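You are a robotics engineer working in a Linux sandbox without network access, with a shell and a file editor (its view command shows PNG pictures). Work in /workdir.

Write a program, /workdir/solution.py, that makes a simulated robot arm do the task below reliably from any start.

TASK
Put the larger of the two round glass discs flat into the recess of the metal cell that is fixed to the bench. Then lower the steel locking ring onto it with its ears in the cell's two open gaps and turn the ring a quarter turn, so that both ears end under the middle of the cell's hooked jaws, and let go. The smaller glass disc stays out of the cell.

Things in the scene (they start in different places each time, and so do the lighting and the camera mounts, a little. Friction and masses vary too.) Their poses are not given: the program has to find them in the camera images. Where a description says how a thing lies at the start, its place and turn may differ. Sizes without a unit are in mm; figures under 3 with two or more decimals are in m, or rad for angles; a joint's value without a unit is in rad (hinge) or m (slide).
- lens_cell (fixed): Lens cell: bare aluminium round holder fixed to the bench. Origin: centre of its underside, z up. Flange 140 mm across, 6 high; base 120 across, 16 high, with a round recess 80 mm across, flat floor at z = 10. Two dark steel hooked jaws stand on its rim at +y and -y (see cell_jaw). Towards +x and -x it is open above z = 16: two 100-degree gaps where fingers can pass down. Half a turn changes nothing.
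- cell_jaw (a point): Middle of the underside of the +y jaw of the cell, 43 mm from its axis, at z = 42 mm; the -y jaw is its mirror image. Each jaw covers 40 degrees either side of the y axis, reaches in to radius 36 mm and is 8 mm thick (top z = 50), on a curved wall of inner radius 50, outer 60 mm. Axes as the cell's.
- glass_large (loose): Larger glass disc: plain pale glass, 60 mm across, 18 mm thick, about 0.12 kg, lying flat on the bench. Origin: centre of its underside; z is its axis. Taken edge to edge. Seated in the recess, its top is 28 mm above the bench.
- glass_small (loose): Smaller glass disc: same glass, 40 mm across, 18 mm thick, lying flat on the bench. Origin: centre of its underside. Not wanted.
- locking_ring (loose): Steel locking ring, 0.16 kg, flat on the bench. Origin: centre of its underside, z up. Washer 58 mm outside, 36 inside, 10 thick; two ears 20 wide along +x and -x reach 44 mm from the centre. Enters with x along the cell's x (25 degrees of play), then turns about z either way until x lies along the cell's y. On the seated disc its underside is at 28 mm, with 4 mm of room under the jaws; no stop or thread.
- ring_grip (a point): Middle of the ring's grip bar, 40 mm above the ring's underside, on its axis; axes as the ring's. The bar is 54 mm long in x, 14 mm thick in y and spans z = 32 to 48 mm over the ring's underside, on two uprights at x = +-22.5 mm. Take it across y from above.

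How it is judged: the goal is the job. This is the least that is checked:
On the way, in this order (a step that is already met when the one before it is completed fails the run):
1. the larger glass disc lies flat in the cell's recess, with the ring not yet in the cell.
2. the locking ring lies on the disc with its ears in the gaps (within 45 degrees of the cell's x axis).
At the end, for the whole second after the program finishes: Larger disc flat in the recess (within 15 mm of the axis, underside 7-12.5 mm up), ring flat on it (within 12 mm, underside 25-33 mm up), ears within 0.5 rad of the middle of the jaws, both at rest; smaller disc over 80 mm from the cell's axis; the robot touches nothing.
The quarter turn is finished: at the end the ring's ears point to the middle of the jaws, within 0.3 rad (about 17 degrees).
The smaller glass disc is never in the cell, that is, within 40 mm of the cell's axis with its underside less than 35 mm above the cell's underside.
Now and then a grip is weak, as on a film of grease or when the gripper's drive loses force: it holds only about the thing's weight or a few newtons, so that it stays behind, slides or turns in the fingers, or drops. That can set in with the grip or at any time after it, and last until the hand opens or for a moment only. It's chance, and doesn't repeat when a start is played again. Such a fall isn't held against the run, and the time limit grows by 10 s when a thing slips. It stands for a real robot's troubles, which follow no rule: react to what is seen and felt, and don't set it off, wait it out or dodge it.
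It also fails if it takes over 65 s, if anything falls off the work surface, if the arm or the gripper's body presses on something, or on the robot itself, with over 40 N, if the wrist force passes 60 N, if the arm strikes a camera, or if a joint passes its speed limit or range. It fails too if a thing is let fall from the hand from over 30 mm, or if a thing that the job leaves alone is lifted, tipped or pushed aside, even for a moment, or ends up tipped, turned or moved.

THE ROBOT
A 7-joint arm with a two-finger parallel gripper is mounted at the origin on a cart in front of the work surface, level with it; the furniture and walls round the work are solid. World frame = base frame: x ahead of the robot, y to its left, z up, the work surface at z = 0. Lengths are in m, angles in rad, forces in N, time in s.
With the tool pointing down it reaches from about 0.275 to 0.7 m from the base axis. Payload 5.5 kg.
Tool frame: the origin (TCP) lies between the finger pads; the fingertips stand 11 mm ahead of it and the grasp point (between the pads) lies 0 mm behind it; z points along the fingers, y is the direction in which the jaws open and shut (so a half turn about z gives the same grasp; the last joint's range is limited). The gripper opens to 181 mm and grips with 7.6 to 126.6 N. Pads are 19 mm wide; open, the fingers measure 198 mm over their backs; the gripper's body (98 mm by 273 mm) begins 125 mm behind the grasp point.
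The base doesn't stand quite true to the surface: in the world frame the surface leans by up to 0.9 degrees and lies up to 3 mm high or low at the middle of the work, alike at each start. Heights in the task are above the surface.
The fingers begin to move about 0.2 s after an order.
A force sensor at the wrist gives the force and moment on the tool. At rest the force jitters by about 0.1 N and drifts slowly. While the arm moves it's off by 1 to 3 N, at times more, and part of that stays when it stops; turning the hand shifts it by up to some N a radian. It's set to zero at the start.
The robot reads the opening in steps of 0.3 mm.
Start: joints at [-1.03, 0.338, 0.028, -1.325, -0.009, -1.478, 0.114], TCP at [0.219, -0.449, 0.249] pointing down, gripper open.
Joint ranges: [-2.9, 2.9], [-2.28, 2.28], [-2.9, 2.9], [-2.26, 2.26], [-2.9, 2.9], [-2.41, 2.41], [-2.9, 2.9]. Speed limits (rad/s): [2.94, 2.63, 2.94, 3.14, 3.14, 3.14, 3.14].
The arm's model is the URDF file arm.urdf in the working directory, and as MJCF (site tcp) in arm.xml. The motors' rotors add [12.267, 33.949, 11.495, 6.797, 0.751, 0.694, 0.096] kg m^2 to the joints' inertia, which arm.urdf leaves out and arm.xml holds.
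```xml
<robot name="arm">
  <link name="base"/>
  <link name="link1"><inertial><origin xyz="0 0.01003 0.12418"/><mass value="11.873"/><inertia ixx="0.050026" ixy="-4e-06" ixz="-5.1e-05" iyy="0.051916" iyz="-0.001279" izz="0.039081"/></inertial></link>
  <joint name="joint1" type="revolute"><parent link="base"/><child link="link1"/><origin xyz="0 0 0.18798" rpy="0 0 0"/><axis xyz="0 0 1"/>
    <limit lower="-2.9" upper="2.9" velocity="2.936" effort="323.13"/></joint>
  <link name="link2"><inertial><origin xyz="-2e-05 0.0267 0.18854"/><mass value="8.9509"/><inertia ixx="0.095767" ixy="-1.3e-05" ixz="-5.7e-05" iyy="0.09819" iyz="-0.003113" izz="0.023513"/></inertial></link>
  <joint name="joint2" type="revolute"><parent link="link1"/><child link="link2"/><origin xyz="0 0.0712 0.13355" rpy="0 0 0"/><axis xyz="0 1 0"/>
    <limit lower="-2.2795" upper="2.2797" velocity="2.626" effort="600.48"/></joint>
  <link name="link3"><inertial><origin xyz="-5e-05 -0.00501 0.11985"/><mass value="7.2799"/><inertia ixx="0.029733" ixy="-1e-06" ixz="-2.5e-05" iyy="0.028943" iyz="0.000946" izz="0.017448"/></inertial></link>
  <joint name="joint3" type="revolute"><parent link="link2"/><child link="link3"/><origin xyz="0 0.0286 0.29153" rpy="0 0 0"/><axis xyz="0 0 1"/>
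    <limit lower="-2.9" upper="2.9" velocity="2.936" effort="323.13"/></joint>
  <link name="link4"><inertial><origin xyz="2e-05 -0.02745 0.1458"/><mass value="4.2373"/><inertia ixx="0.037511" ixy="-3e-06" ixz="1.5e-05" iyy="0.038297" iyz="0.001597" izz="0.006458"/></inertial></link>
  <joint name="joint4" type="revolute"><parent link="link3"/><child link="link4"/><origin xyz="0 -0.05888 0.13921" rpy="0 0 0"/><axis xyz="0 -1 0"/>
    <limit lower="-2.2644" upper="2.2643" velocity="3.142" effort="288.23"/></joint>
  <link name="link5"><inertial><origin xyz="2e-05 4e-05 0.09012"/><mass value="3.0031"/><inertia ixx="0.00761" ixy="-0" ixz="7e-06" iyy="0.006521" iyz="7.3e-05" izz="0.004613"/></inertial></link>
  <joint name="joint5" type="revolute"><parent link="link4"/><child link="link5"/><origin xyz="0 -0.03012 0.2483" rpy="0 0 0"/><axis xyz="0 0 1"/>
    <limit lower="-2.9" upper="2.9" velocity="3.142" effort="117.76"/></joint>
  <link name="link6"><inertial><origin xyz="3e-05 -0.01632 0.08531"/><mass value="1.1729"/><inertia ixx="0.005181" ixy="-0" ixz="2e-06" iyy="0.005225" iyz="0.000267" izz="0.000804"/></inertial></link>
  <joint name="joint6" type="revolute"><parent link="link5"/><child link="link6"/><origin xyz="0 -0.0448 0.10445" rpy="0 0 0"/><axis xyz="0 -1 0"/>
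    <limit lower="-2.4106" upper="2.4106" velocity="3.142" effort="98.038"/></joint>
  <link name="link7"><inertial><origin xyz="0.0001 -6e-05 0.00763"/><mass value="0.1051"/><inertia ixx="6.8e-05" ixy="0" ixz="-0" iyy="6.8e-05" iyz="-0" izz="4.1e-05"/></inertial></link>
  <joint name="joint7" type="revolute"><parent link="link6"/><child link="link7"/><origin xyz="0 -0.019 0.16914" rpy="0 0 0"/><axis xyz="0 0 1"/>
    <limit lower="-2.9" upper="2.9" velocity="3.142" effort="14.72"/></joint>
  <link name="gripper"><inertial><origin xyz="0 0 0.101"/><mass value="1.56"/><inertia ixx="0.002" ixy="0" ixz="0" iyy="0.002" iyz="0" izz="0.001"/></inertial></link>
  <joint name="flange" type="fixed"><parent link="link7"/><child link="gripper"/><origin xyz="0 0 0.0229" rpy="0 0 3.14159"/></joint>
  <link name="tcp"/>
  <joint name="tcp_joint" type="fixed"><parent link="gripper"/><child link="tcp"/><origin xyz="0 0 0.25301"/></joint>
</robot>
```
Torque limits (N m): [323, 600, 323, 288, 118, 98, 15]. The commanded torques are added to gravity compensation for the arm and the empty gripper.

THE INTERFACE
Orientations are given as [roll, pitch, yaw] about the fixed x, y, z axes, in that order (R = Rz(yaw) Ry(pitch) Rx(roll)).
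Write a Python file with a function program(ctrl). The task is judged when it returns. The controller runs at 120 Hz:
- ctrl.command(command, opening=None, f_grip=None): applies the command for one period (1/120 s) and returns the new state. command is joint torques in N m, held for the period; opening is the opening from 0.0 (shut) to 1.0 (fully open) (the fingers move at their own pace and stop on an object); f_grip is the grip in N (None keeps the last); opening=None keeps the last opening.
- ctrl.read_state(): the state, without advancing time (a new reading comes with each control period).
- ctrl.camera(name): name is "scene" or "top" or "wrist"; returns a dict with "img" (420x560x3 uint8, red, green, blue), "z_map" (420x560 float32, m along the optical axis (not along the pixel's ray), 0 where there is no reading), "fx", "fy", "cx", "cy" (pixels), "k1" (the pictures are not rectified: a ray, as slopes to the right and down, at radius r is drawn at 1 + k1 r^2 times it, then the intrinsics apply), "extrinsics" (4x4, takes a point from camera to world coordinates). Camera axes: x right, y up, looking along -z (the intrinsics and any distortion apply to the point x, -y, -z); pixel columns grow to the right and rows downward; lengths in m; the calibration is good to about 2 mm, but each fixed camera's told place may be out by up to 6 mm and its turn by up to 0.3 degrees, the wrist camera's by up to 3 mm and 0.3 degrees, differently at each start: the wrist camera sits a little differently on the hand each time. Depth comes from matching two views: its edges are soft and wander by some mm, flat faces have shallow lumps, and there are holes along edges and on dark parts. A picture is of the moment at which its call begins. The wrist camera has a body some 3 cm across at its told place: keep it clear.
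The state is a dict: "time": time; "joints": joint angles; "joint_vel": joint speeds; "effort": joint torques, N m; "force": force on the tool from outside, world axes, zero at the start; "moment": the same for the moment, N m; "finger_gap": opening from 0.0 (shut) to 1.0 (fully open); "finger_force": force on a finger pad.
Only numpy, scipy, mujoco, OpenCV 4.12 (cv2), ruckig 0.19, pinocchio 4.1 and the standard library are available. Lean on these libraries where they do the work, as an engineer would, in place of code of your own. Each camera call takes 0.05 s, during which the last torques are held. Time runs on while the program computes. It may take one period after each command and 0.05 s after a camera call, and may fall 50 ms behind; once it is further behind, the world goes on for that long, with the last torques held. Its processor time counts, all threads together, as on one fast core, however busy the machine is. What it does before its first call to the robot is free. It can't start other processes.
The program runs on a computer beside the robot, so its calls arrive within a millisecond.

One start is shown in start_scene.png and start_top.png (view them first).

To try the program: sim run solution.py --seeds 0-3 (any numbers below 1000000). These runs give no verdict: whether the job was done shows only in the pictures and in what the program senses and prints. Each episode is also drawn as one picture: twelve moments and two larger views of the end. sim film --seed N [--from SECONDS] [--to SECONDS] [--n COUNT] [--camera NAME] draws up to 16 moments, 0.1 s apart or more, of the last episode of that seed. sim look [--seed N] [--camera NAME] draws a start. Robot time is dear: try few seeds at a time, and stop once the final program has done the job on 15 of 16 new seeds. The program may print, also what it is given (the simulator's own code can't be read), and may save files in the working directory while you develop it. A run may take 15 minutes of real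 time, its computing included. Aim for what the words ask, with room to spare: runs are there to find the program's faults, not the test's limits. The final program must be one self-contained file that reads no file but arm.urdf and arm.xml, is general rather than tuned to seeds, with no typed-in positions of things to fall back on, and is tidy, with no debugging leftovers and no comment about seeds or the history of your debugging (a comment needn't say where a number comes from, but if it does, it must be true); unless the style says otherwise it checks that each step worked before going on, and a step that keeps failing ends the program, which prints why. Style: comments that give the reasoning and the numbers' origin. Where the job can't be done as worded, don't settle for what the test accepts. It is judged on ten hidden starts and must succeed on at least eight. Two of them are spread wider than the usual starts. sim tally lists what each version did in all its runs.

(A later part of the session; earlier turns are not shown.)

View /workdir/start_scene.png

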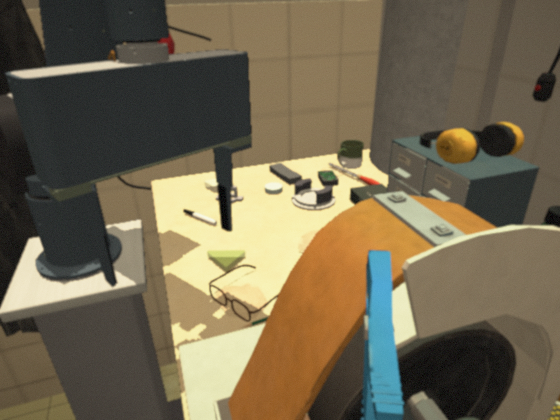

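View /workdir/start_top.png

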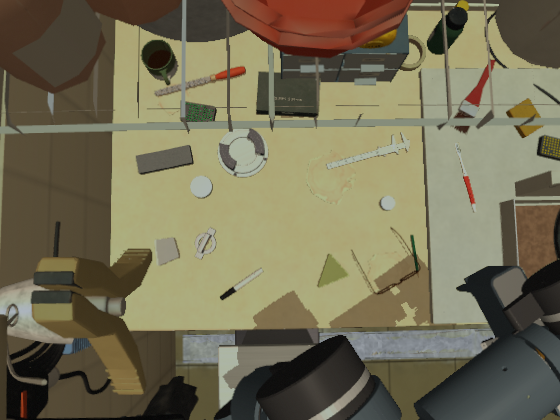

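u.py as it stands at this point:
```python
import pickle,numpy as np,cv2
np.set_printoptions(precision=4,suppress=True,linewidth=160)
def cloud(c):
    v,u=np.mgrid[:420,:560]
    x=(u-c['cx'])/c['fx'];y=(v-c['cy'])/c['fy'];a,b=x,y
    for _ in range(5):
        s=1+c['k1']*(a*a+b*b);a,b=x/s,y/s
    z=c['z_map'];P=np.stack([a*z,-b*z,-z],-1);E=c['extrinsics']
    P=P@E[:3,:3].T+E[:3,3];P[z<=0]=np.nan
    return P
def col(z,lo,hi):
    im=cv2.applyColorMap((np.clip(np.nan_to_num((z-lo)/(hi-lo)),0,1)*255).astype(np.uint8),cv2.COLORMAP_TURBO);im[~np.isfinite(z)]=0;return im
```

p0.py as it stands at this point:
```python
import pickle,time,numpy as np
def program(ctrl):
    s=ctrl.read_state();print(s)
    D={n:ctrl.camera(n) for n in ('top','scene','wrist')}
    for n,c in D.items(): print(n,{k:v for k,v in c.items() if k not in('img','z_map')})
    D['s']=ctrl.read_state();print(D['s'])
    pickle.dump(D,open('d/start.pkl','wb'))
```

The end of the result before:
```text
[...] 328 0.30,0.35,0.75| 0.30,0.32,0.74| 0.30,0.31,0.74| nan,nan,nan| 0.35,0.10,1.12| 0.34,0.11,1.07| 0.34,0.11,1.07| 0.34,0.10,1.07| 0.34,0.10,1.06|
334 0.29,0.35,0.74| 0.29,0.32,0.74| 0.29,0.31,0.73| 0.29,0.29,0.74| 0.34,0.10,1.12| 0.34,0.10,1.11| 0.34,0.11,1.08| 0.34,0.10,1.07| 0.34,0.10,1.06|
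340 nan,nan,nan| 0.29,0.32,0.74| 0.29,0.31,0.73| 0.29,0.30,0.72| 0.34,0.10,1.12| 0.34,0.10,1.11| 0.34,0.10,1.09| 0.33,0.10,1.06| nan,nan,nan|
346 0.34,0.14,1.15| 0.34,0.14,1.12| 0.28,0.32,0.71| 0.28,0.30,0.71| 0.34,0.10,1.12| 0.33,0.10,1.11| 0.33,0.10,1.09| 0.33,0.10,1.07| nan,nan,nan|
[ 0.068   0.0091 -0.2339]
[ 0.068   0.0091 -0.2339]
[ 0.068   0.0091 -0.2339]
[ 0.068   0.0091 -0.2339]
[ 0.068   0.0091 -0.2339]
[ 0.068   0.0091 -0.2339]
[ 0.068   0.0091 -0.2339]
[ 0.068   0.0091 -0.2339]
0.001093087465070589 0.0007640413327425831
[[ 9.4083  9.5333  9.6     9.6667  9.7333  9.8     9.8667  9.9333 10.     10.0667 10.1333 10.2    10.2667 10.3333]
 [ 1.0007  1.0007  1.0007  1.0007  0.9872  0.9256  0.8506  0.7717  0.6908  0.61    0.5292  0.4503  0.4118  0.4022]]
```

```bash
cd /workdir; cat > solution.py <<'E'
"""Seat the larger glass disc in the lens cell and lock it with the bayonet ring.

The top camera only suggests where to look. Each part is identified and measured
with the wrist camera, by fitting the outlines of its flat faces to the depth
picture. Heights are settled by touch. Every step ends with a look at the result
and is repeated from whatever is seen, which is also how slips are dealt with.

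Units are m, rad, N and s. A pose is the vector [x, y, z, yaw, lean_x, lean_y]: a
turn about z followed by a lean (a horizontal rotation vector). Yaw is never
wrapped, so it also tells how far the last joint is wound. The "hand frame" is the
tool frame turned over about x, so that its z points up like that of the parts.
"""
from collections import deque
from dataclasses import dataclass

import cv2
import mujoco
import numpy as np
import ruckig
from scipy import ndimage
from scipy.interpolate import CubicSpline
from scipy.optimize import least_squares
from scipy.spatial.transform import Rotation
from scipy.special import expit

# Robot and cell, from the task description.
DT = 1 / 120
SPEED_LIMITS = np.array([2.94, 2.63, 2.94, 3.14, 3.14, 3.14, 3.14])
TORQUE_LIMITS = np.array([323, 600, 323, 288, 118, 98, 14.7])
FULL_OPENING = 0.181
FINGERTIP = 0.011               # ahead of the TCP
FINGER_HALF_WIDTH = 0.0095
FINGER_THICKNESS = 0.0085       # (198 - 181) / 2 mm
JAW_TOP = 0.050

# Plan outline of the hand: the 98 x 273 mm body, lengthened in +x to take in the
# camera (3 cm across, told place 68 mm off the tool axis).
HAND_CENTRE_X, HAND_HALF_X, HAND_HALF_Y = 0.018, 0.067, 0.137
HAND_SWEEP = np.hypot(HAND_CENTRE_X + HAND_HALF_X, HAND_HALF_Y)
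WALL_MARGIN = 0.015             # the top camera may be out by 6 mm and 0.3 degrees

# Looking from here puts a part almost straight under the wrist camera, and the
# fingertips clear even a ring that stands on the jaws (98 mm).
LOOK_HEIGHT, LOOK_AHEAD = 0.120, 0.055

FREE_SPEED, CARRY_SPEED, NEAR_SPEED, ENTRY_SPEED = 0.45, 0.25, 0.12, 0.06
TOUCH_SPEED = 0.010             # 0.08 mm a period, so that the stiff arm lands softly
TOUCH_FORCE = 4.0               # just over the sensor's 1 to 3 N error in motion
BUMP_FORCE = 12.0               # well over that error, well under the 40 N limit
GRIP_FORCE = 25.0               # some 15 times the weight of the heavier part
ATTEMPTS = 4


class Setback(Exception):
    """A step went wrong in a way that a fresh look and another try may mend."""


class Failure(Exception):
    """The job cannot be finished."""


# ---------------------------------------------------------------- poses

def rotation(pose):
    return (Rotation.from_rotvec([pose[4], pose[5], 0.0])
            * Rotation.from_rotvec([0.0, 0.0, pose[3]])).as_matrix()


def make_pose(position, matrix, near_yaw):
    """The pose with this rotation matrix whose yaw is nearest to near_yaw."""
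    lean = lean_of(matrix[:, 2])
    turn = Rotation.from_rotvec([*lean, 0.0]).as_matrix().T @ matrix
    yaw = near_yaw + wrap(np.arctan2(turn[1, 0], turn[0, 0]) - near_yaw, 2 * np.pi)
    return np.r_[position, yaw, lean]


def lean_of(normal):
    """The lean that takes the z axis to this direction."""
    sideways = max(np.hypot(normal[0], normal[1]), 1e-12)
    return np.array([-normal[1], normal[0]]) / sideways * np.arctan2(sideways, normal[2])


def wrap(angle, period):
    return (angle + period / 2) % period - period / 2


def to_local(pose, points):
    return (points - pose[:3]) @ rotation(pose)


def raised(pose, height):
    """The pose shifted along its own z axis."""
    return np.r_[pose[:3] + height * rotation(pose)[:, 2], pose[3:]]


# ---------------------------------------------------------------- parts
# Outlines are signed distances, negative inside; sizes are the task description's.

def box(x, y, half_x, half_y):
    return np.maximum(np.abs(x) - half_x, np.abs(y) - half_y)


def annulus(x, y, inner, outer):
    radius = np.hypot(x, y)
    return np.maximum(inner - radius, radius - outer)


def jaws_outline(x, y):
    past_end = np.abs(x) * np.cos(np.radians(40)) - np.abs(y) * np.sin(np.radians(40))
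    return np.maximum(annulus(x, y, 0.036, 0.060), past_end)


def washer_outline(x, y):
    radius = np.hypot(x, y)
    return np.maximum(np.minimum(radius - 0.029, box(x, y, 0.044, 0.010)), 0.018 - radius)


@dataclass(frozen=True)
class Part:
    name: str
    faces: tuple                # (height, outline) of the upward faces, highest first
    radius: float
    patch_area: float           # area of one connected piece of the highest face
    patch_y: tuple = (0.0,)     # where the middle of such a piece lies on the y axis
    grip_height: float = 0.0    # TCP above the underside
    seat_height: float = 0.0    # underside above the cell's, once in place

    @property
    def height(self):
        return self.faces[0][0]


CELL = Part("cell", ((JAW_TOP, jaws_outline), (0.016, lambda x, y: annulus(x, y, 0.040, 0.060))),
            radius=0.070, patch_area=0.0016, patch_y=(-0.045, 0.045))
# Fingers and disc together would only just fit the recess, so the fingertips stay
# 8 mm above the disc's underside: 2 mm clear of the rim when the disc is seated.
DISC = Part("larger disc", ((0.018, lambda x, y: np.hypot(x, y) - 0.030),),
            radius=0.030, patch_area=np.pi * 0.030 ** 2,
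            grip_height=0.008 + FINGERTIP, seat_height=0.010)
RING = Part("ring", ((0.048, lambda x, y: box(x, y, 0.027, 0.007)), (0.010, washer_outline)),
            radius=0.045, patch_area=0.054 * 0.014, grip_height=0.040, seat_height=0.028)


# ---------------------------------------------------------------- vision

def point_image(shot):
    """World coordinates of each pixel; NaN where there is no depth."""
    depth = np.where(shot["z_map"] > 0, shot["z_map"], np.nan)
    rows, cols = np.indices(depth.shape, dtype=np.float32)
    right, down = (cols - shot["cx"]) / shot["fx"], (rows - shot["cy"]) / shot["fy"]
    drawn, stretch = right ** 2 + down ** 2, 1.0
    for _ in range(3):          # k1 is small, so this fixed point converges at once
        stretch = 1 + shot["k1"] * drawn / stretch ** 2
    in_camera = np.dstack([right / stretch * depth, -down / stretch * depth, -depth])
    return cv2.transform(in_camera, shot["extrinsics"][:3])


def fit_plane(points):
    """Coefficients of z = a x + b y + c."""
    return np.linalg.lstsq(np.c_[points[:, :2], np.ones(len(points))], points[:, 2], rcond=None)[0]


def plane_normal(plane):
    return np.array([-plane[0], -plane[1], 1.0])


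class Overview:
    """What the top camera shows: the bench, tall obstacles and likely places of parts."""

    GRID = 0.003                # about one of its pixels on the bench
    NEAR, FAR = 0.275, 0.80     # the stated reach, plus what leaning the hand adds

    def __init__(self, shot, hand):
        image = point_image(shot)
        # Depth edges trail false points through the air. Even a wall seen at a
        # grazing angle changes by much less than 8 cm over five pixels.
        spread = cv2.morphologyEx(cv2.medianBlur(shot["z_map"], 3), cv2.MORPH_GRADIENT,
                                  np.ones((5, 5), np.uint8))
        points = image[np.isfinite(image[..., 2]) & (spread < 0.08)].astype(float)
        points = points[(points[:, 0] > 0) & (np.hypot(*points[:, :2].T) < self.FAR + HAND_SWEEP)]

        self.plane = np.zeros(3)
        for gate in (0.015, 0.008, 0.005):
            self.plane = fit_plane(points[np.abs(self.height_of(points)) < gate])
        self.lean = lean_of(plane_normal(self.plane))
        height = self.height_of(points)

        # The hand's body works between 0.14 and 0.38 m up. Leave out the hand itself.
        tall = (height > 0.11) & (height < 0.40)
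        tall &= np.hypot(*(points[:, :2] - hand[:2]).T) > HAND_SWEEP + 0.03
        self.obstacles = np.unique(np.round(points[tall, :2] / 0.004), axis=0) * 0.004

        low = np.abs(height) < 0.08
        self.origin = points[low, :2].min(axis=0)
        cells = np.round((points[low, :2] - self.origin) / self.GRID).astype(int)
        total, count = np.zeros((2, *(cells.max(axis=0) + 1)), np.float32)
        np.add.at(total, tuple(cells.T), height[low])
        np.add.at(count, tuple(cells.T), 1)
        self.relief, self.seen = total / np.maximum(count, 1), np.minimum(count, 1)

    def bench_z(self, xy):
        return xy[..., :2] @ self.plane[:2] + self.plane[2]

    def height_of(self, points):
        return points[..., 2] - self.bench_z(points)

    def hand_fits(self, pose):
        c, s = np.cos(pose[3]), np.sin(pose[3])
        dx, dy = (self.obstacles - raised(pose, 0.18)[:2]).T    # at the body's mid height
        gap = box(c * dx + s * dy - HAND_CENTRE_X, c * dy - s * dx, HAND_HALF_X, HAND_HALF_Y)
        return np.count_nonzero(gap < WALL_MARGIN) < 3          # one or two may be noise

    def turning_place(self, pose):
        """The pose moved away from obstacles until the hand can spin there."""
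        pose = pose.copy()
        for _ in range(15):
            away = pose[:2] - self.obstacles
            away = away[np.hypot(*away.T) < HAND_SWEEP + 1.5 * WALL_MARGIN]
            if len(away) < 3:
                break
            pose[:2] += 0.01 * away.mean(axis=0) / np.linalg.norm(away.mean(axis=0))
        return pose

    def likely_places(self, part, count=3):
        """Where the relief differs least from the part's own, best first."""
        def correlate(image, kernel):
            return cv2.filter2D(image, -1, kernel.astype(np.float32), borderType=cv2.BORDER_CONSTANT)

        half = round((part.radius + 0.012) / self.GRID)         # with a rim of bare bench
        x, y = np.mgrid[-half:half + 1, -half:half + 1] * self.GRID
        window = np.hypot(x, y) <= half * self.GRID
        relief_energy = correlate(self.relief ** 2, window)
        misfit = np.full(self.relief.shape, np.inf)
        for yaw in [0.0] if part is DISC else np.arange(12) * np.pi / 12:
            u, v = np.cos(yaw) * x + np.sin(yaw) * y, np.cos(yaw) * y - np.sin(yaw) * x
            model = np.max([level * (outline(u, v) < 0) for level, outline in part.faces], axis=0)
            model = ndimage.gaussian_filter(model, 1.0) * window
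            energy = correlate(self.seen, model ** 2)
            error = relief_energy - 2 * correlate(self.relief, model) + energy
            visible = energy > 0.3 * np.sum(model ** 2)
            misfit[visible] = np.minimum(misfit[visible], error[visible] / energy[visible])

        places = self.origin + np.moveaxis(np.indices(misfit.shape), 0, -1) * self.GRID
        misfit[annulus(places[..., 0], places[..., 1], self.NEAR, self.FAR) > 0] = np.inf
        best = []
        while len(best) < count and misfit.min() < 0.5:         # bare bench scores 1
            best.append(places[np.unravel_index(misfit.argmin(), misfit.shape)])
            misfit[np.linalg.norm(places - best[-1], axis=-1) < 0.06] = np.inf
        return best

    def search_places(self):
        """A sweep of the reachable bench in overlapping wrist views, for hidden parts."""
        places = []
        for share, direction in ((0.75, 1), (0.4, -1)):
            radius = self.NEAR + share * (self.FAR - self.NEAR)
            for bearing in direction * np.linspace(-0.3, 0.3, 4) / radius:
                places.append(radius * np.array([np.cos(bearing), np.sin(bearing)]))
        return places


class CloseUp:
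    """One wrist picture, corrected for the camera's offset, in which parts are fitted."""

    # A point this near to a face's level lies on it: several times the depth noise
    # (0.8 mm measured) and about half the smallest step on a part (6 mm).
    ON_LEVEL = 0.0035
    MIN_AGREEMENT = 0.88

    def __init__(self, shot, hand, gap, camera_error):
        shift = rotation(hand) @ camera_error
        self.eye = shot["extrinsics"][:3, 3] - shift
        self.image = point_image(shot) - shift.astype(np.float32)
        x, y, z = np.moveaxis(to_local(hand, self.image), -1, 0)
        finger = box(x, np.abs(y) - (gap + FINGER_THICKNESS) / 2,
                     FINGER_HALF_WIDTH, FINGER_THICKNESS / 2) < 0.003
        self.valid = (z < 0.03) & ~(finger & (z > -FINGERTIP - 0.003))      # not the hand
        self.points = self.image[self.valid].astype(float)

    def find(self, part, guesses=()):
        """The part's pose, or None if nothing in view has its shape."""
        for starts in (guesses, self._patch_poses(part)):
            for start in starts:
                pose, agreement = self._fit(part, start)
                if agreement > self.MIN_AGREEMENT:
                    return pose
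        return None

    def _patch_poses(self, part):
        """First guesses, from smooth patches about as large as the part's top face."""
        weight = cv2.GaussianBlur(self.valid.astype(np.float32), (0, 0), 1.2)
        smooth = cv2.GaussianBlur(np.where(self.valid[..., None], self.image, 0), (0, 0), 1.2)
        smooth /= np.maximum(weight, 1e-3)[..., None]
        normal = np.cross(*np.gradient(smooth, axis=(0, 1)))
        area = np.linalg.norm(normal, axis=-1)
        labels, _ = ndimage.label((weight > 0.5) & (np.abs(normal[..., 2]) > 0.7 * area))
        shares = np.bincount(labels.ravel(), area.ravel())[1:] / part.patch_area
        for index in np.argsort(np.abs(shares - 0.85)):         # soft edges eat into a patch
            if not 0.35 < shares[index] < 1.3:
                continue
            patch = smooth[labels == index + 1].astype(float)
            axes = np.linalg.eigh(np.cov(patch.T))[1]
            along, up = axes[:, 2], axes[:, 0] * np.sign(axes[2, 0])
            matrix = np.c_[along, np.cross(up, along), up]
            for y in part.patch_y:
                yield make_pose(patch.mean(axis=0) - matrix @ [0, y, part.height], matrix, 0.0)

    def _fit(self, part, pose):
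        """Refine a pose; also tell what share of the pixels agree with it.

        Height and lean come from the points on the faces; place and yaw from which
        rays stop at a face's level and which pass it. Rays that are stopped earlier
        do not count, so fingers or jaws in front of the part do not shift the fit.
        """
        rays = self.points - self.eye
        centre = raised(pose, part.height / 2)[:3] - self.eye
        miss = rays[:, :2] * (centre[2] / rays[:, 2:]) - centre[:2]
        points = self.points[np.hypot(*miss.T) < part.radius + 0.02]
        points = points[::1 + len(points) // 12000]

        for gate in (0.008, 0.004, 0.003):
            local = to_local(pose, points)
            on_faces = np.vstack([
                local[(outline(*local[:, :2].T) < -0.0025) & (np.abs(local[:, 2] - level) < gate)]
                - [0, 0, level] for level, outline in part.faces])
            if len(on_faces) < 100:
                return pose, 0.0
            plane = fit_plane(on_faces)
            pose = self._compose(pose, np.r_[0, 0, plane[2], 0, lean_of(plane_normal(plane))])
            crossings = self._crossings(part, pose, points)

            def residuals(step):    # x and y in mm, yaw in mm at the part's rim
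                dx, dy, yaw = step * 1e-3 / [1, 1, part.radius]
                c, s = np.cos(yaw), np.sin(yaw)
                errors = [expit(-outline(c * (x - dx) + s * (y - dy), c * (y - dy) - s * (x - dx))
                                / 0.001) - stopped for outline, x, y, stopped in crossings]
                return np.concatenate([*errors, 0.05 * step])   # pins the disc's free yaw

            step = least_squares(residuals, np.zeros(3), method="lm", ftol=1e-3, max_nfev=40).x * 1e-3
            pose = self._compose(pose, np.r_[step[:2], 0, step[2] / part.radius, 0, 0])

        crossings = self._crossings(part, pose, points)
        distance = np.concatenate([outline(x, y) for outline, x, y, _ in crossings])
        stopped = np.concatenate([crossing[3] for crossing in crossings])
        inside, outside = stopped[distance < -0.0025], ~stopped[distance > 0.0025]
        if min(len(inside), len(outside)) < 100:
            return pose, 0.0
        return pose, min(inside.mean(), outside.mean())

    def _crossings(self, part, pose, points):
        """Per face: where rays meet its level near its outline, and whether they stop."""
        local, eye = to_local(pose, points), to_local(pose, self.eye)
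        crossings = []
        for level, outline in part.faces:
            ends = local[local[:, 2] < level + self.ON_LEVEL]
            x, y, _ = (eye + (ends - eye) * (level - eye[2]) / (ends[:, 2:] - eye[2])).T
            near = np.abs(outline(x, y)) < 0.008
            crossings.append((outline, x[near], y[near], ends[near, 2] > level - self.ON_LEVEL))
        return crossings

    @staticmethod
    def _compose(pose, step):
        matrix = rotation(pose)
        return make_pose(pose[:3] + matrix @ step[:3], matrix @ rotation(step), pose[3])


# ---------------------------------------------------------------- arm

class Arm:
    """Computed-torque control along straight lines, watching force and grip."""

    BANDWIDTH = np.array([32, 32, 32, 32, 40, 40, 45.0])        # rad/s, far below 120 Hz
    INTEGRAL_RATE = 5.0                                         # 1/s
    # Joint friction, a little under what free moves of this arm were measured to need.
    DRY_FRICTION = np.array([12.5, 28, 0, 17, 4.8, 3.8, 0.8])
    VISCOUS_FRICTION = np.array([9, 22, 0, 9, 2, 1, 0.3])
    MOVING = [0, 1, 3, 4, 5, 6]     # joint 3 stays put, which keeps the elbow up
    TURN_OVER = np.diag([1.0, -1.0, -1.0])

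    def __init__(self, ctrl):
        self.model = mujoco.MjModel.from_xml_path("arm.xml")
        self.model.opt.gravity[:] = 0       # the robot compensates gravity itself
        self.data = mujoco.MjData(self.model)
        self.ctrl = ctrl
        self.state = ctrl.read_state()
        self.joints = self.state["joints"].copy()               # commanded
        self.pose = make_pose(*self._forward(self.joints), self.joints[0] - self.joints[6])
        self.integral = np.zeros(7)
        self.opening = FULL_OPENING
        self.held_width = None

    @property
    def gap(self):
        return self.state["finger_gap"] * FULL_OPENING

    def _forward(self, joints):
        self.data.qpos[:] = joints
        mujoco.mj_kinematics(self.model, self.data)
        tcp = self.data.site("tcp")
        return tcp.xpos.copy(), tcp.xmat.reshape(3, 3) @ self.TURN_OVER

    def solve(self, pose, start=None):
        """Joint angles for a hand pose, or None if it is not comfortably reachable."""
        if start is None:       # elbow bent, facing the target
            bearing = np.arctan2(pose[1], pose[0])
            start = [bearing, 0.6, self.joints[2], -1.3, 0.0, -1.2, bearing - pose[3]]
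        joints, target, jacobian = np.array(start), rotation(pose), np.zeros((6, 7))
        for _ in range(15):
            position, matrix = self._forward(joints)
            error = np.r_[pose[:3] - position, cv2.Rodrigues(target @ matrix.T)[0].ravel()]
            if np.abs(error).max() < 1e-7:
                in_range = np.all(np.abs(joints) < self.model.jnt_range[:, 1] - 0.08)
                return joints if in_range and joints[3] < -0.35 else None   # never a straight arm
            mujoco.mj_comPos(self.model, self.data)
            mujoco.mj_jacSite(self.model, self.data, jacobian[:3], jacobian[3:], self.model.site("tcp").id)
            step = np.linalg.lstsq(jacobian[:, self.MOVING], error, rcond=None)[0]
            joints[self.MOVING] += step * min(1.0, 0.5 / np.abs(step).max())
        return None

    def _send(self, torque):
        self.state = self.ctrl.command(np.clip(torque, -TORQUE_LIMITS, TORQUE_LIMITS),
                                       opening=self.opening / FULL_OPENING, f_grip=GRIP_FORCE)

    def _servo(self, speed=np.zeros(7), acceleration=np.zeros(7)):
        self.data.qpos[:], self.data.qvel[:] = self.state["joints"], speed
        mujoco.mj_forward(self.model, self.data)
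        spring, rest = np.zeros((2, 7))
        mujoco.mj_mulM(self.model, self.data, spring,
                       self.BANDWIDTH ** 2 * (self.joints - self.state["joints"]))
        mujoco.mj_mulM(self.model, self.data, rest,
                       acceleration + 1.8 * self.BANDWIDTH * (speed - self.state["joint_vel"]))
        self.integral += self.INTEGRAL_RATE * DT * spring
        friction = self.DRY_FRICTION * np.tanh(speed / 0.005) + self.VISCOUS_FRICTION * speed
        self._send(spring + rest + self.integral + friction + self.data.qfrc_bias)

    def wait(self, seconds):
        for _ in range(round(seconds / DT)):
            self._servo()

    def picture(self, camera):
        """A picture taken at rest, and the hand's pose in it."""
        self.wait(0.1)
        # The last torques are held through the exposure and the image processing,
        # so they must be free of feedback noise. Joint friction holds the arm.
        self._send(np.zeros(7))
        hand = make_pose(*self._forward(self.state["joints"]), self.pose[3])
        shot = self.ctrl.camera(camera)
        self.state = self.ctrl.read_state()
        return shot, hand

    def move(self, goal, speed):
        if self.probe(goal, speed, BUMP_FORCE):
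            raise Setback("the hand met something in its way")

    def probe(self, goal, speed, force_limit):
        """Move straight towards the goal; stop and return True on meeting resistance."""
        start, change = self.pose, goal - self.pose
        # Turning counts as the travel of a point at the radius of the ring's ears.
        length = max(np.linalg.norm(change[:3]), RING.radius * np.linalg.norm(change[3:]))
        if length < 1e-4:
            return False
        knots = np.linspace(0, 1, 4 + int(length / 0.025))
        solutions = [self.joints]
        for share in knots[1:]:
            solutions.append(self.solve(start + share * change, solutions[-1]))
            if solutions[-1] is None:
                raise Setback("the way leads out of the arm's reach")
        path = CubicSpline(knots, solutions)
        slopes = np.abs(path(knots, 1)).max(axis=0) + 1e-9

        # Time the share of the way: joints at up to 65 % of their speed limits.
        timer, now, then = ruckig.Ruckig(1, DT), ruckig.InputParameter(1), ruckig.OutputParameter(1)
        acceleration = min(min(1.5, 12 * speed) / length, 6.0 / slopes.max())
        now.current_position, now.target_position = [0.0], [1.0]
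        now.max_velocity = [min(speed / length, np.min(0.65 * SPEED_LIMITS / slopes))]
        now.max_acceleration, now.max_jerk = [acceleration], [acceleration / 0.08]

        # The sensor's error changes slowly, and a contact of this stiff arm quickly,
        # so the force is compared with that of a quarter of a second before.
        forces = deque([self.state["force"]], maxlen=round(0.25 / DT))
        met = lost = False
        result = ruckig.Result.Working
        while result == ruckig.Result.Working:
            result = timer.update(now, then)
            then.pass_to_input(now)
            share, rate = then.new_position[0], then.new_velocity[0]
            self.pose, self.joints = start + share * change, path(share)
            slope = path(share, 1)
            self._servo(slope * rate, slope * then.new_acceleration[0] + path(share, 2) * rate ** 2)
            if met or lost:
                continue
            met = np.linalg.norm(self.state["force"] - forces[0]) > force_limit
            lost = self.held_width is not None and self.gap < self.held_width - 0.005
            forces.append(self.state["force"])
            if met or lost:     # brake hard and come back to where it happened
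                now.target_position = [max(0.0, share - 2 * DT * rate)]
                now.max_acceleration, now.max_jerk = [2.5 * acceleration], [acceleration / 0.01]
        if lost:
            raise Setback("the part slipped out of the fingers")
        return met

    def set_fingers(self, opening):
        """Order an opening and wait until the fingers have stopped."""
        self.opening = opening
        if abs(self.gap - opening) < 0.001:
            return
        self.wait(0.3)          # they start 0.2 s after the order
        for _ in range(25):
            before = self.gap
            self.wait(0.07)
            if abs(self.gap - before) < 0.0005:
                break

    def grip(self, width):
        self.set_fingers(0.0)
        if abs(self.gap - width) > 0.004:
            raise Setback(f"the fingers closed to {self.gap * 1e3:.0f} mm, not {width * 1e3:.0f} mm")
        self.held_width = width

    def release(self, opening):
        self.held_width = None
        self.set_fingers(opening)


# ---------------------------------------------------------------- the job

class Job:
    FINGER_PLAY = 0.008         # on each side of a part, as the fingers pass it

    def __init__(self, ctrl):
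        self.arm = Arm(ctrl)
        self.overview = Overview(*self.arm.picture("top"))
        self.camera_error = np.zeros(3)     # of wrist measurements, in the hand frame
        self.bench_touched = False
        self.view = None                    # the latest close-up
        self.cell = None
        self.grip_width = 0.060

    def say(self, text):
        print(f"{self.arm.state['time']:5.1f} s  {text}")

    def run(self):
        self.arm.opening = self.open_width
        self.measure_cell()
        self.achieve(DISC, self.bring_in, self.is_seated)
        self.achieve(RING, self.lock, self.is_locked)

    def achieve(self, part, action, is_done):
        """Act on a part, let go and look, until it is seen where it belongs."""
        pose = self.find(part)
        for _ in range(ATTEMPTS):
            try:
                action(part, pose)
            except Setback as setback:
                self.say(f"{part.name}: {setback}")
            self.let_go(part)
            pose = self.find(part, last_seen=self.arm.pose[:2])
            self.say(f"{part.name}: {self.describe(part, pose)}")
            if is_done(part, pose):
                return
        raise Failure(f"the {part.name} is not in place after {ATTEMPTS} attempts")

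    # ---- judging

    def is_seated(self, part, pose):
        """The recess leaves the disc 10 mm of play. A disc with an edge up on the
        6 mm rim would be over 3 mm high and lean by over 0.1 rad."""
        x, y, z = to_local(self.cell, pose[:3])
        return (np.hypot(x, y) < 0.012 and abs(z - part.seat_height) < 0.003
                and np.linalg.norm(pose[4:] - self.cell[4:]) < 0.06)

    def is_locked(self, part, pose):
        """Seated, with room to spare on the task's 12 mm and 0.3 rad."""
        return (self.is_seated(part, pose) and np.linalg.norm(pose[:2] - self.cell[:2]) < 0.008
                and abs(self.turn_left(pose)) < 0.12)

    def turn_left(self, ring):
        return wrap(self.cell[3] + np.pi / 2 - ring[3], np.pi)

    def describe(self, part, pose):
        x, y, z = to_local(self.cell, pose[:3]) * 1e3
        text = (f"{np.hypot(x, y):.1f} mm from the cell's axis, {z:.1f} mm up, "
                f"leaning {np.degrees(np.linalg.norm(pose[4:] - self.cell[4:])):.1f} deg")
        if part is RING:
            text += f", ears {abs(np.degrees(self.turn_left(pose))):.1f} deg from mid-jaw"
        return text

    # ---- getting about

    @property
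    def open_width(self):
        return self.grip_width + 2 * self.FINGER_PLAY

    def within_reach(self, pose):
        """The pose, leaned outwards if the arm is too short for it (8 mm a degree)."""
        outwards = np.r_[0, 0, 0, 0, pose[1], -pose[0]] / np.hypot(pose[0], pose[1])
        for lean in np.radians(np.arange(0, 10, 1.0)):
            if self.arm.solve(pose + lean * outwards) is not None:
                return pose + lean * outwards
        raise Setback("the place is out of the arm's reach")

    def is_possible(self, pose):
        return self.overview.hand_fits(pose) and self.arm.solve(pose) is not None

    def above(self, pose, height):
        """The upright pose over this one, at least this high over the bench."""
        z = max(pose[2], self.overview.bench_z(pose) + height)
        return self.within_reach(np.r_[pose[:2], z, pose[3], self.overview.lean])

    def travel(self, goal, speed):
        """Go straight, or do the turning away from a wall that the hand would sweep."""
        start = self.arm.pose
        if not all(map(self.overview.hand_fits, np.linspace(start, goal, 20)[1:-1])):
            for pose in (start, goal):
                self.arm.move(self.within_reach(self.overview.turning_place(pose)), speed)
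        self.arm.move(goal, speed)

    # ---- looking

    def close_up(self):
        self.view = CloseUp(*self.arm.picture("wrist"), self.arm.gap, self.camera_error)
        return self.view

    def look_at(self, part, place, wanted_yaw):
        """Bring the camera over a place, as near to the wanted yaw as there is room for."""
        for turn in sorted(np.arange(-20, 21) * np.pi / 16, key=abs):
            yaw = wanted_yaw + turn
            xy = place[:2] - LOOK_AHEAD * np.array([np.cos(yaw), np.sin(yaw)])
            pose = np.r_[xy, self.overview.bench_z(xy) + LOOK_HEIGHT, yaw, self.overview.lean]
            if self.is_possible(pose):
                self.arm.move(self.above(self.arm.pose, LOOK_HEIGHT), CARRY_SPEED)
                self.travel(pose, FREE_SPEED)
                return self.close_up().find(part)
        return None

    def places_to_look(self, part, last_seen):
        if last_seen is None:
            yield from self.overview.likely_places(part)
        else:
            yield last_seen
            # The hand hides what lies behind it, where a fallen part may have gone.
            yield last_seen - 0.1 * rotation(self.arm.pose)[:2, 0]
            yield from Overview(*self.arm.picture("top")).likely_places(part, count=2)
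        yield from self.overview.search_places()

    def find(self, part, last_seen=None):
        for place in self.places_to_look(part, last_seen):
            pose = self.look_at(part, place, self.arm.pose[3])
            # The camera's error is only known for a part straight under it.
            if pose is not None and np.linalg.norm(pose[:2] - place) > 0.035:
                pose = self.look_at(part, pose, self.arm.pose[3])
            if pose is not None:
                return pose
        raise Failure(f"the {part.name} is nowhere to be seen lying right way up")

    def measure_cell(self):
        """Find the cell, and with it the wrist camera's sideways error.

        That error can be as large as the 5 mm between the ring's ears and the cell's
        wall. It turns with the hand and the cell does not, so two views tell them apart.
        """
        first, first_hand = self.find(CELL), self.arm.pose
        second = self.look_at(CELL, first, first_hand[3] + np.copysign(2.0, self.arm.joints[6]))
        if second is None or abs(wrap(self.arm.pose[3] - first_hand[3], 2 * np.pi)) < 0.7:
            raise Failure("the cell could not be seen from a second side")
        axes = rotation(first_hand)[:2, :2]
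        self.camera_error[:2] = np.linalg.solve(axes - rotation(self.arm.pose)[:2, :2],
                                                first[:2] - second[:2])
        self.cell = np.r_[first[:2] - axes @ self.camera_error[:2], (first[2] + second[2]) / 2,
                          first[3] + wrap(second[3] - first[3], np.pi) / 2, self.overview.lean]
        self.say(f"cell at x {self.cell[0]:.3f}, y {self.cell[1]:.3f}")

    def see_in_hand(self, part, expected):
        """The pose of the part between the fingers, even if it has slid down; or None."""
        pose = self.close_up().find(part, [raised(expected, -slid) for slid in (0, 0.007, 0.014)])
        return pose if pose is not None and np.linalg.norm(pose[:3] - expected[:3]) < 0.04 else None

    # ---- taking hold

    def choose_grasp(self, part, pose):
        """The hand pose and grip width with room for the fingers and least turning."""
        hand_yaw = self.arm.pose[3]
        if part is DISC:
            options = [(hand_yaw + k * np.pi / 18, 0.060, 0) for k in range(-18, 19)]
        else:   # across the bar; end to end only if a wall leaves no room for that
            nearest = hand_yaw + wrap(pose[3] - hand_yaw, np.pi)
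            options = [(nearest + k * np.pi / 2, *((0.054, 50) if k % 2 else (0.014, 0)))
                       for k in range(-2, 3)]

        # In the way is whatever else comes to within 3 mm of the fingertips' level.
        local = to_local(pose, self.view.points)
        others = self.view.points[
            (annulus(*local[:, :2].T, part.radius + 0.005, part.radius + 0.04) < 0)
            & (local[:, 2] > part.grip_height - FINGERTIP - 0.003)]
        ranked = []
        for yaw, width, penalty in options:
            grasp = raised(np.r_[pose[:3], yaw, pose[4:]], part.grip_height)
            x, y, _ = to_local(grasp, others).T
            room = np.sort(box(x, y, FINGER_HALF_WIDTH, width / 2 + self.FINGER_PLAY + FINGER_THICKNESS))
            # The nearest few points may be noise. A mm short of 12 outweighs half a radian.
            crowding = max(0.0, 0.012 - room[5]) if len(room) > 5 else 0.0
            ranked.append((penalty + 500 * crowding + abs(yaw - hand_yaw), grasp, width))
        for _, grasp, width in sorted(ranked, key=lambda entry: entry[0]):
            if self.is_possible(grasp):
                return grasp, width
        raise Failure(f"the hand has no way to take the {part.name} where it lies")

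    def take(self, part, pose):
        """Grip the part where it lies and return its pose."""
        if np.linalg.norm(pose[4:] - self.overview.lean) < 0.05:    # flat, but for noise
            pose = np.r_[pose[:4], self.overview.lean]
        grasp, self.grip_width = self.choose_grasp(part, pose)
        self.arm.opening = self.open_width
        clear = self.within_reach(raised(grasp, 0.03))              # fingertips over the part
        hover = self.above(clear, LOOK_HEIGHT)
        self.travel(hover, FREE_SPEED)
        self.arm.set_fingers(self.open_width)
        if not np.allclose(hover[4:], grasp[4:]):
            self.arm.move(clear, NEAR_SPEED)
        self.arm.move(grasp, NEAR_SPEED)
        if not self.bench_touched:
            pose = raised(pose, self.touch_bench(part, grasp))
        self.arm.grip(self.grip_width)
        return pose

    def touch_bench(self, part, grasp):
        """Feel for the bench beside the part; return how much higher it is than seen.

        The grip on the disc has 2 mm to spare in height, less than the camera's error.
        """
        on_bench = raised(grasp, FINGERTIP - part.grip_height)
        self.arm.wait(0.1)
        if not self.arm.probe(raised(on_bench, -0.010), TOUCH_SPEED, TOUCH_FORCE):
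            raise Setback("the bench was not felt where it was seen")
        rise = to_local(on_bench, self.arm.pose[:3])[2]
        self.camera_error[2] -= rise
        self.cell = raised(self.cell, rise)
        self.bench_touched = True
        self.arm.move(raised(grasp, rise), NEAR_SPEED)
        return rise

    def let_go(self, part):
        """Open the hand, after lowering a part that it still holds until it rests."""
        arm = self.arm
        if arm.held_width is not None and arm.gap > arm.held_width - 0.005:
            lowest = self.overview.bench_z(arm.pose) + part.grip_height - 0.012
            try:
                arm.move(raised(arm.pose, 0.002), ENTRY_SPEED)      # unload any contact first
                arm.probe(np.r_[arm.pose[:2], lowest, arm.pose[3:]], 2 * TOUCH_SPEED, TOUCH_FORCE)
            except Setback as setback:
                self.say(f"{part.name}: {setback}")
        arm.release(self.open_width)

    # ---- assembling

    def carried(self, pose, hand):
        """Where a part is now that had this pose when the hand had that one."""
        turn = rotation(self.arm.pose) @ rotation(hand).T
        return make_pose(self.arm.pose[:3] + turn @ (pose[:3] - hand[:3]), turn @ rotation(pose),
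                         pose[3] + self.arm.pose[3] - hand[3])

    def hand_for(self, part, pose, turn):
        """The hand pose that seats the held part, turned this far from its present pose."""
        hand = self.arm.pose
        seat = raised(np.r_[self.cell[:3], pose[3] + turn, self.cell[4:]], part.seat_height)
        change = rotation(seat) @ rotation(pose).T
        return make_pose(seat[:3] + change @ (hand[:3] - pose[:3]), change @ rotation(hand), hand[3] + turn)

    def shortest_turn(self, part, pose, turn):
        """Half a turn changes nothing, so take the shortest that the wrist allows."""
        for option in sorted(wrap(turn, np.pi) + np.pi * np.arange(-1, 2), key=abs):
            hand = self.hand_for(part, pose, option)
            joints = self.arm.solve(hand)
            if joints is not None and abs(joints[6]) < 2.6 and self.overview.hand_fits(hand):
                return hand
        raise Setback("the hand cannot reach into the cell with this grip")

    def entry_pose(self, part, pose):
        """The gaps take the ring's ears, or else the fingers that hold the disc."""
        along_gaps = pose[3] if part is RING else self.arm.pose[3] + np.pi / 2
        return self.shortest_turn(part, pose, self.cell[3] - along_gaps)

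    def bring_in(self, part, pose):
        """Carry a part into the cell and leave it resting between the open fingers."""
        arm = self.arm
        pose, hand = self.take(part, pose), arm.pose
        # High enough to pass the jaws even if the part slides to the very fingertips.
        height = self.overview.height_of(self.cell[:3]) + JAW_TOP + 0.004 + part.height + FINGERTIP
        over_cell = self.above(self.entry_pose(part, pose), height)
        lifted = self.within_reach(hand + [0, 0, 0.02, 0, 0, 0])
        aloft = self.above(lifted, height)
        if not np.allclose(aloft[4:], hand[4:]):    # get it clear before changing its lean
            arm.move(lifted, NEAR_SPEED)
        arm.move(aloft, CARRY_SPEED)
        self.travel(over_cell, CARRY_SPEED)

        # Aim by how the part hangs now, since it may have shifted on the way.
        expected = self.carried(pose, hand)
        seen = self.see_in_hand(part, expected)
        if seen is None:
            self.say(f"{part.name}: not recognised in the fingers, going in by touch")
        pose, hand = (expected if seen is None else seen), arm.pose
        seated = self.entry_pose(part, pose)
        arm.move(self.within_reach(raised(seated, JAW_TOP + 0.004 - part.seat_height)), NEAR_SPEED)
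        if seen is not None:
            arm.move(raised(seated, 0.004), ENTRY_SPEED)
        self.set_down(seated)
        return self.carried(pose, hand)

    def set_down(self, seated):
        """Lower the part until it rests, and open the fingers.

        A weak grip slides over a resting part without a force to feel, hence the
        3 mm limit on overtravel; the next picture tells the outcome either way.
        """
        self.arm.wait(0.1)
        self.arm.probe(raised(seated, -0.003), TOUCH_SPEED, TOUCH_FORCE)
        self.arm.release(self.open_width)

    def lock(self, part, pose):
        """Bring the ring in, unless it is there already, and turn it under the jaws."""
        arm = self.arm
        if self.is_seated(part, pose):
            pose = self.take(part, pose)
        else:
            # Once let go it settles flat on the disc, so that its ears are sure to
            # pass under the jaws. Check that before turning.
            pose = self.see_in_hand(part, self.bring_in(part, pose))
            if pose is None or not self.is_seated(part, pose):
                raise Setback("it is not seen lying flat on the disc")
            self.say(f"{part.name}: {self.describe(part, pose)}")
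            arm.grip(self.grip_width)
            # The closing fingers centre the bar and square it up.
            across = rotation(arm.pose)[:, 1]
            pose[:3] -= across * (across @ (pose[:3] - arm.pose[:3]))
            pose[3] -= wrap(pose[3] - arm.pose[3], np.pi / 2)

        # Turn it 1 mm off the glass, of the 4 mm there are, so as not to scratch it.
        centred = self.hand_for(part, pose, 0.0)
        locked = self.shortest_turn(part, pose, self.turn_left(pose))
        rest = to_local(centred, arm.pose[:3])[2]
        arm.move(raised(centred, rest + 0.001), ENTRY_SPEED)
        arm.move(raised(locked, rest + 0.001), ENTRY_SPEED)
        self.set_down(raised(locked, rest))


def program(ctrl):
    cv2.setNumThreads(1)        # the time of all threads counts
    job = Job(ctrl)
    try:
        job.run()
        job.say("done: the disc is seated and the ring is locked")
    except (Failure, Setback) as reason:
        job.say(f"giving up: {reason}")
    job.arm.wait(0.1)
    ctrl.command(np.zeros(7))   # gravity compensation and friction keep the arm still
E
cat > t1.py <<'E'
from u import *
import solution as S,time
D=pickle.load(open('d/start.pkl','rb'))
t=time.time();o=S.Overview(D['top'],np.array([.219,-.449,.249,0,0,0]));print(time.time()-t,o.plane,len(o.obstacles))
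ob=o.obstacles;print(ob[(ob[:,1]<.44)&(ob[:,1]>-.55)&(ob[:,0]<.88)&(ob[:,0]>.2)])
for p in (S.CELL,S.DISC,S.RING):
    t=time.time();print(p.name,o.likely_places(p),time.time()-t)
f=S.CloseUp._fit
def g(s,p,q):
    r=f(s,p,q);print('    ',p.name,r[0],round(r[1],3));return r
S.CloseUp._fit=g
W,L=pickle.load(open('d/p1.pkl','rb'))
for i,c in enumerate(W[:8]):
    h=S.make_pose(c['tcp'][0],c['tcp'][1]@S.Arm.TURN_OVER,0)
    t=time.time();v=S.CloseUp(c,h,.181,np.zeros(3));P=v.points;pl=o.plane
    for gate in (.008,.003,.002,.0015,.0015): pl=S.fit_plane(P[abs(P[:,2]-P[:,:2]@pl[:2]-pl[2])<gate])
    print(i,time.time()-t,pl)
    for p in (S.CELL,S.DISC,S.RING):
        t=time.time();r=v.find(p);print('  ',p.name,r,round(time.time()-t,3))
E
python t1.py
```

```text
0.06273484230041504 [ 0.0127  0.0012 -0.008 ] 559
[[ 0.424  0.436]
 [ 0.444  0.436]
 [ 0.856 -0.26 ]
 [ 0.856 -0.256]
 [ 0.856 -0.252]
 [ 0.856 -0.248]
 [ 0.856 -0.244]
 [ 0.856 -0.24 ]
 [ 0.856 -0.236]
 [ 0.856 -0.232]
 [ 0.856 -0.228]
 [ 0.86  -0.268]
 [ 0.86  -0.264]
 [ 0.86  -0.26 ]
 [ 0.86  -0.256]
 [ 0.86  -0.252]
 [ 0.86  -0.248]
 [ 0.86  -0.244]
 [ 0.86  -0.24 ]
 [ 0.86  -0.236]
 [ 0.86  -0.228]
 [ 0.86  -0.124]
 [ 0.86  -0.116]
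 [ 0.86  -0.112]
 [ 0.86  -0.104]
 [ 0.86  -0.1  ]
 [ 0.86  -0.096]
 [ 0.86  -0.092]
 [ 0.86  -0.088]
 [ 0.86  -0.084]
 [ 0.86  -0.08 ]
 [ 0.86  -0.076]
 [ 0.864 -0.316]
 [ 0.864 -0.312]
 [ 0.864 -0.28 ]
 [ 0.864 -0.276]
 [ 0.864 -0.272]
 [ 0.864 -0.268]
 [ 0.864 -0.264]
 [ 0.864 -0.256]
 [ 0.864 -0.252]
 [ 0.864 -0.128]
 [ 0.864 -0.124]
 [ 0.864 -0.12 ]
 [ 0.864 -0.116]
 [ 0.864 -0.112]
 [ 0.864 -0.108]
 [ 0.864 -0.104]
 [ 0.864 -0.1  ]
 [ 0.864 -0.096]
 [ 0.864 -0.092]
 [ 0.864 -0.088]
 [ 0.864 -0.084]
 [ 0.864 -0.08 ]
 [ 0.864 -0.076]
 [ 0.864 -0.072]
 [ 0.868 -0.32 ]
 [ 0.868 -0.316]
 [ 0.868 -0.312]
 [ 0.868 -0.308]
 [ 0.868 -0.304]
 [ 0.868 -0.3  ]
 [ 0.868 -0.296]
 [ 0.868 -0.288]
 [ 0.868 -0.284]
 [ 0.868 -0.28 ]
 [ 0.868 -0.276]
 [ 0.868 -0.272]
 [ 0.868 -0.128]
 [ 0.868 -0.088]
 [ 0.868 -0.084]
 [ 0.868 -0.08 ]
 [ 0.868 -0.076]
 [ 0.868 -0.072]
 [ 0.872 -0.324]
 [ 0.872 -0.32 ]
 [ 0.872 -0.316]
 [ 0.872 -0.312]
 [ 0.872 -0.308]
 [ 0.872 -0.304]
 [ 0.872 -0.3  ]
 [ 0.872 -0.296]
 [ 0.872 -0.292]
 [ 0.872 -0.288]
 [ 0.872 -0.284]
 [ 0.872 -0.076]
 [ 0.872 -0.072]
 [ 0.872 -0.028]
 [ 0.876 -0.3  ]
 [ 0.876 -0.296]
 [ 0.876 -0.028]
 [ 0.876 -0.024]]
cell [array([ 0.6151, -0.0117]), array([0.3721, 0.3123]), array([0.7891, 0.1263])] 0.20926713943481445
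larger disc [array([0.6421, 0.3213]), array([ 0.3451, -0.1137]), array([ 0.5011, -0.2757])] 0.02023768424987793
ring [array([0.4351, 0.1893]), array([0.6421, 0.3213]), array([0.4051, 0.2823])] 0.1559591293334961
0 0.0789039134979248 [ 0.0141  0.0046 -0.0087]
     cell [ 0.556  -0.2692 -0.0306 -1.5435  0.0208 -0.0106] 0.245
     cell [ 0.4548 -0.2715 -0.0321 -1.5426  0.004  -0.0198] 0.268
   cell None 0.083
   larger disc None 0.02
     ring [ 0.585  -0.0664 -0.0414  2.7629 -0.0009 -0.1606] 0.673
     ring [ 0.5005 -0.2705 -0.0293 -1.533   0.005  -0.0175] 0.688
   ring None 0.066
1 0.05302309989929199 [ 0.0132  0.0039 -0.0089]
     cell [ 0.6079 -0.0099 -0.0321 -2.0156  0.0061 -0.017 ] 0.859
     cell [ 0.5142  0.0045 -0.0304 -1.754   0.0209  0.0495] 0.711
     cell [ 0.6891 -0.0531 -0.0213 -2.0539 -0.0971 -0.2224] 0.394
     cell [ 0.6079 -0.0098 -0.0321 -2.0232  0.0033 -0.0156] 0.855
     cell [ 0.6072 -0.0104  0.002   2.6599  0.0021 -0.0143] 0.98
   cell [ 0.6072 -0.0104  0.002   2.6599  0.0021 -0.0143] 0.173
     larger disc [ 0.6357 -0.0233 -0.0034 -2.0237 -0.0664 -0.1726] 0.372
     larger disc [ 0.5815  0.0052 -0.0043 -2.0598  0.0885  0.1283] 0.341
     larger disc [ 0.6267  0.0283  0.0342  2.6373 -0.0107 -0.0106] 0.333
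     larger disc [ 0.5869 -0.0498  0.0335  2.6605  0.0023 -0.0067] 0.332
   larger disc None 0.096
     ring [ 0.6467 -0.0293 -0.0297 -2.0132  0.0281  0.0361] 0.588
     ring [ 0.5579  0.0228 -0.0397 -2.1885 -0.3672 -0.5395] 0.56
   ring None 0.057
2 0.03971052169799805 [ 0.0133  0.0038 -0.0089]
     cell [ 0.6076 -0.0103 -0.0321 -2.0501  0.0057 -0.0159] 0.855
     cell [ 0.5171  0.0163 -0.0261 -1.8008  0.0476  0.1392] 0.596
     cell [ 0.6895 -0.0526 -0.0213 -2.0415 -0.0978 -0.2276] 0.372
     cell [ 0.6077 -0.01   -0.0322 -2.0253  0.0071 -0.0167] 0.858
     cell [ 0.6072 -0.0104  0.002   2.6605  0.0037 -0.0132] 0.981
   cell [ 0.6072 -0.0104  0.002   2.6605  0.0037 -0.0132] 0.15
     larger disc [ 0.6355 -0.0234 -0.0034 -2.0186 -0.0646 -0.1703] 0.383
     larger disc [ 0.5816  0.0053 -0.0043 -2.0638  0.0877  0.1304] 0.322
     larger disc [ 0.6268  0.028   0.0343  2.6365 -0.0092 -0.0074] 0.339
     larger disc [ 0.5869 -0.0498  0.0335  2.6638  0.0004 -0.0057] 0.338
   larger disc None 0.092
     ring [ 0.6457 -0.0306 -0.0302 -2.0259  0.0254  0.0432] 0.576
     ring [ 0.5703  0.0122 -0.0308 -2.1013 -0.0241 -0.0704] 0.599
     ring [ 0.6766 -0.1941 -0.0405  2.0145 -0.0036  0.0002] 0.831
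   ring None 0.076
3 0.03966212272644043 [ 0.0106  0.0007 -0.0074]
     cell [ 0.6881 -0.0527 -0.0239 -2.0604 -0.0954 -0.1782] 0.579
     cell [ 0.6087 -0.0111 -0.0321 -2.0524 -0.0026 -0.0077] 0.875
     cell [ 0.6083 -0.0115  0.002   2.6608 -0.0014 -0.0089] 0.984
   cell [ 0.6083 -0.0115  0.002   2.6608 -0.0014 -0.0089] 0.082
     larger disc [ 0.6356 -0.0258 -0.0035 -2.0577 -0.0765 -0.1529] 0.339
     larger disc [ 0.6279  0.0264  0.034   2.6566 -0.0064 -0.0064] 0.342
     larger disc [ 0.5812  0.0027 -0.0042 -2.0488  0.0835  0.1358] 0.357
     larger disc [ 0.5878 -0.0505  0.0337  2.6574 -0.001  -0.01  ] 0.318
   larger disc None 0.103
     ring [ 0.6523 -0.025  -0.0335 -1.9425  0.0294  0.0593] 0.0
     ring [ 0.5699  0.0098 -0.0303 -2.0556 -0.0293 -0.0549] 0.638
   ring None 0.062
4 0.054483652114868164 [ 0.0163  0.0021 -0.0109]
     cell [ 0.6088 -0.0098 -0.0322 -2.0706  0.0002 -0.0169] 0.882
   cell [ 0.6088 -0.0098 -0.0322 -2.0706  0.0002 -0.0169] 0.038
     larger disc [ 0.7979 -0.0348  0.0288 -1.6646 -0.0143 -0.1535] 0.54
     larger disc [ 0.5813  0.005  -0.0044 -2.0675  0.0789  0.1312] 0.359
     larger disc [ 0.6364 -0.0234 -0.0035 -2.0415 -0.0757 -0.1613] 0.368
     larger disc [ 0.6283  0.03    0.0341  2.6528  0.0068 -0.0206] 0.335
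     larger disc [ 0.5888 -0.0468  0.0336  2.6686 -0.0001 -0.0164] 0.335
   larger disc None 0.13
     ring [ 0.6509 -0.0307 -0.0291 -2.0466 -0.0062 -0.0238] 0.65
     ring [ 0.5654  0.0084 -0.0343 -1.9737 -0.0389 -0.0823] 0.0
   ring None 0.053
5 0.04984140396118164 [ 0.0127  0.0049 -0.0094]
   cell None 0.016
     larger disc [ 0.3936  0.2878  0.0051  3.0689  0.0033 -0.021 ] 0.761
   larger disc None 0.033
     ring [ 0.5208  0.3255 -0.0236  1.7555  0.0565 -0.0034] 0.946
   ring [ 0.5208  0.3255 -0.0236  1.7555  0.0565 -0.0034] 0.036
6 0.04505109786987305 [ 0.0127  0.0048 -0.0095]
   cell None 0.016
     larger disc [ 0.6365  0.3179  0.002  -1.7717 -0.0047 -0.0158] 1.0
   larger disc [ 0.6365  0.3179  0.002  -1.7717 -0.0047 -0.0158] 0.033
   ring None 0.016
7 0.047403812408447266 [ 0.0135  0.0044 -0.009 ]
     cell [ 0.5499  0.1789 -0.0186  2.9425 -0.052  -0.0029] 0.487
     cell [ 0.5622  0.2759 -0.0105  3.0345  0.2454 -0.0481] 0.775
     cell [ 0.6081 -0.0088 -0.0323 -2.0897  0.0006 -0.0106] 0.865
     cell [ 0.5289  0.0321 -0.0256 -2.0655  0.0906  0.1693] 0.558
     cell [ 0.6896 -0.0576 -0.0172 -2.1431 -0.1623 -0.2846] 0.273
     cell [ 0.608  -0.009  -0.0323 -2.0947 -0.0023 -0.0104] 0.869
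     cell [ 0.6072 -0.0098  0.002   2.6566  0.0035 -0.0128] 0.963
   cell [ 0.6072 -0.0098  0.002   2.6566  0.0035 -0.0128] 0.221
     larger disc [ 0.5619  0.2357  0.0082  2.9457 -0.0079 -0.0208] 0.841
     larger disc [ 0.5805  0.0048 -0.0042 -2.0576  0.0655  0.1233] 0.357
     larger disc [ 0.6351 -0.024  -0.0036 -2.0788 -0.0869 -0.1475] 0.354
     larger disc [ 0.6257  0.0278  0.0344  2.6703 -0.0026 -0.011 ] 0.34
     larger disc [ 0.5857 -0.0487  0.0335  2.6462 -0.0129 -0.0151] 0.31
   larger disc None 0.128
     ring [ 0.4463  0.1724 -0.0377  1.3001  0.0006  0.032 ] 0.87
     ring [ 0.5681  0.013  -0.0337 -2.0928 -0.0353 -0.0893] 0.0
     ring [ 0.4927 -0.2697 -0.0301 -2.5184 -0.0311 -0.0433] 0.799
     ring [ 0.4299  0.1869  0.0001  1.9759  0.0032 -0.0066] 0.982
   ring [ 0.4299  0.1869  0.0001  1.9759  0.0032 -0.0066] 0.107
```

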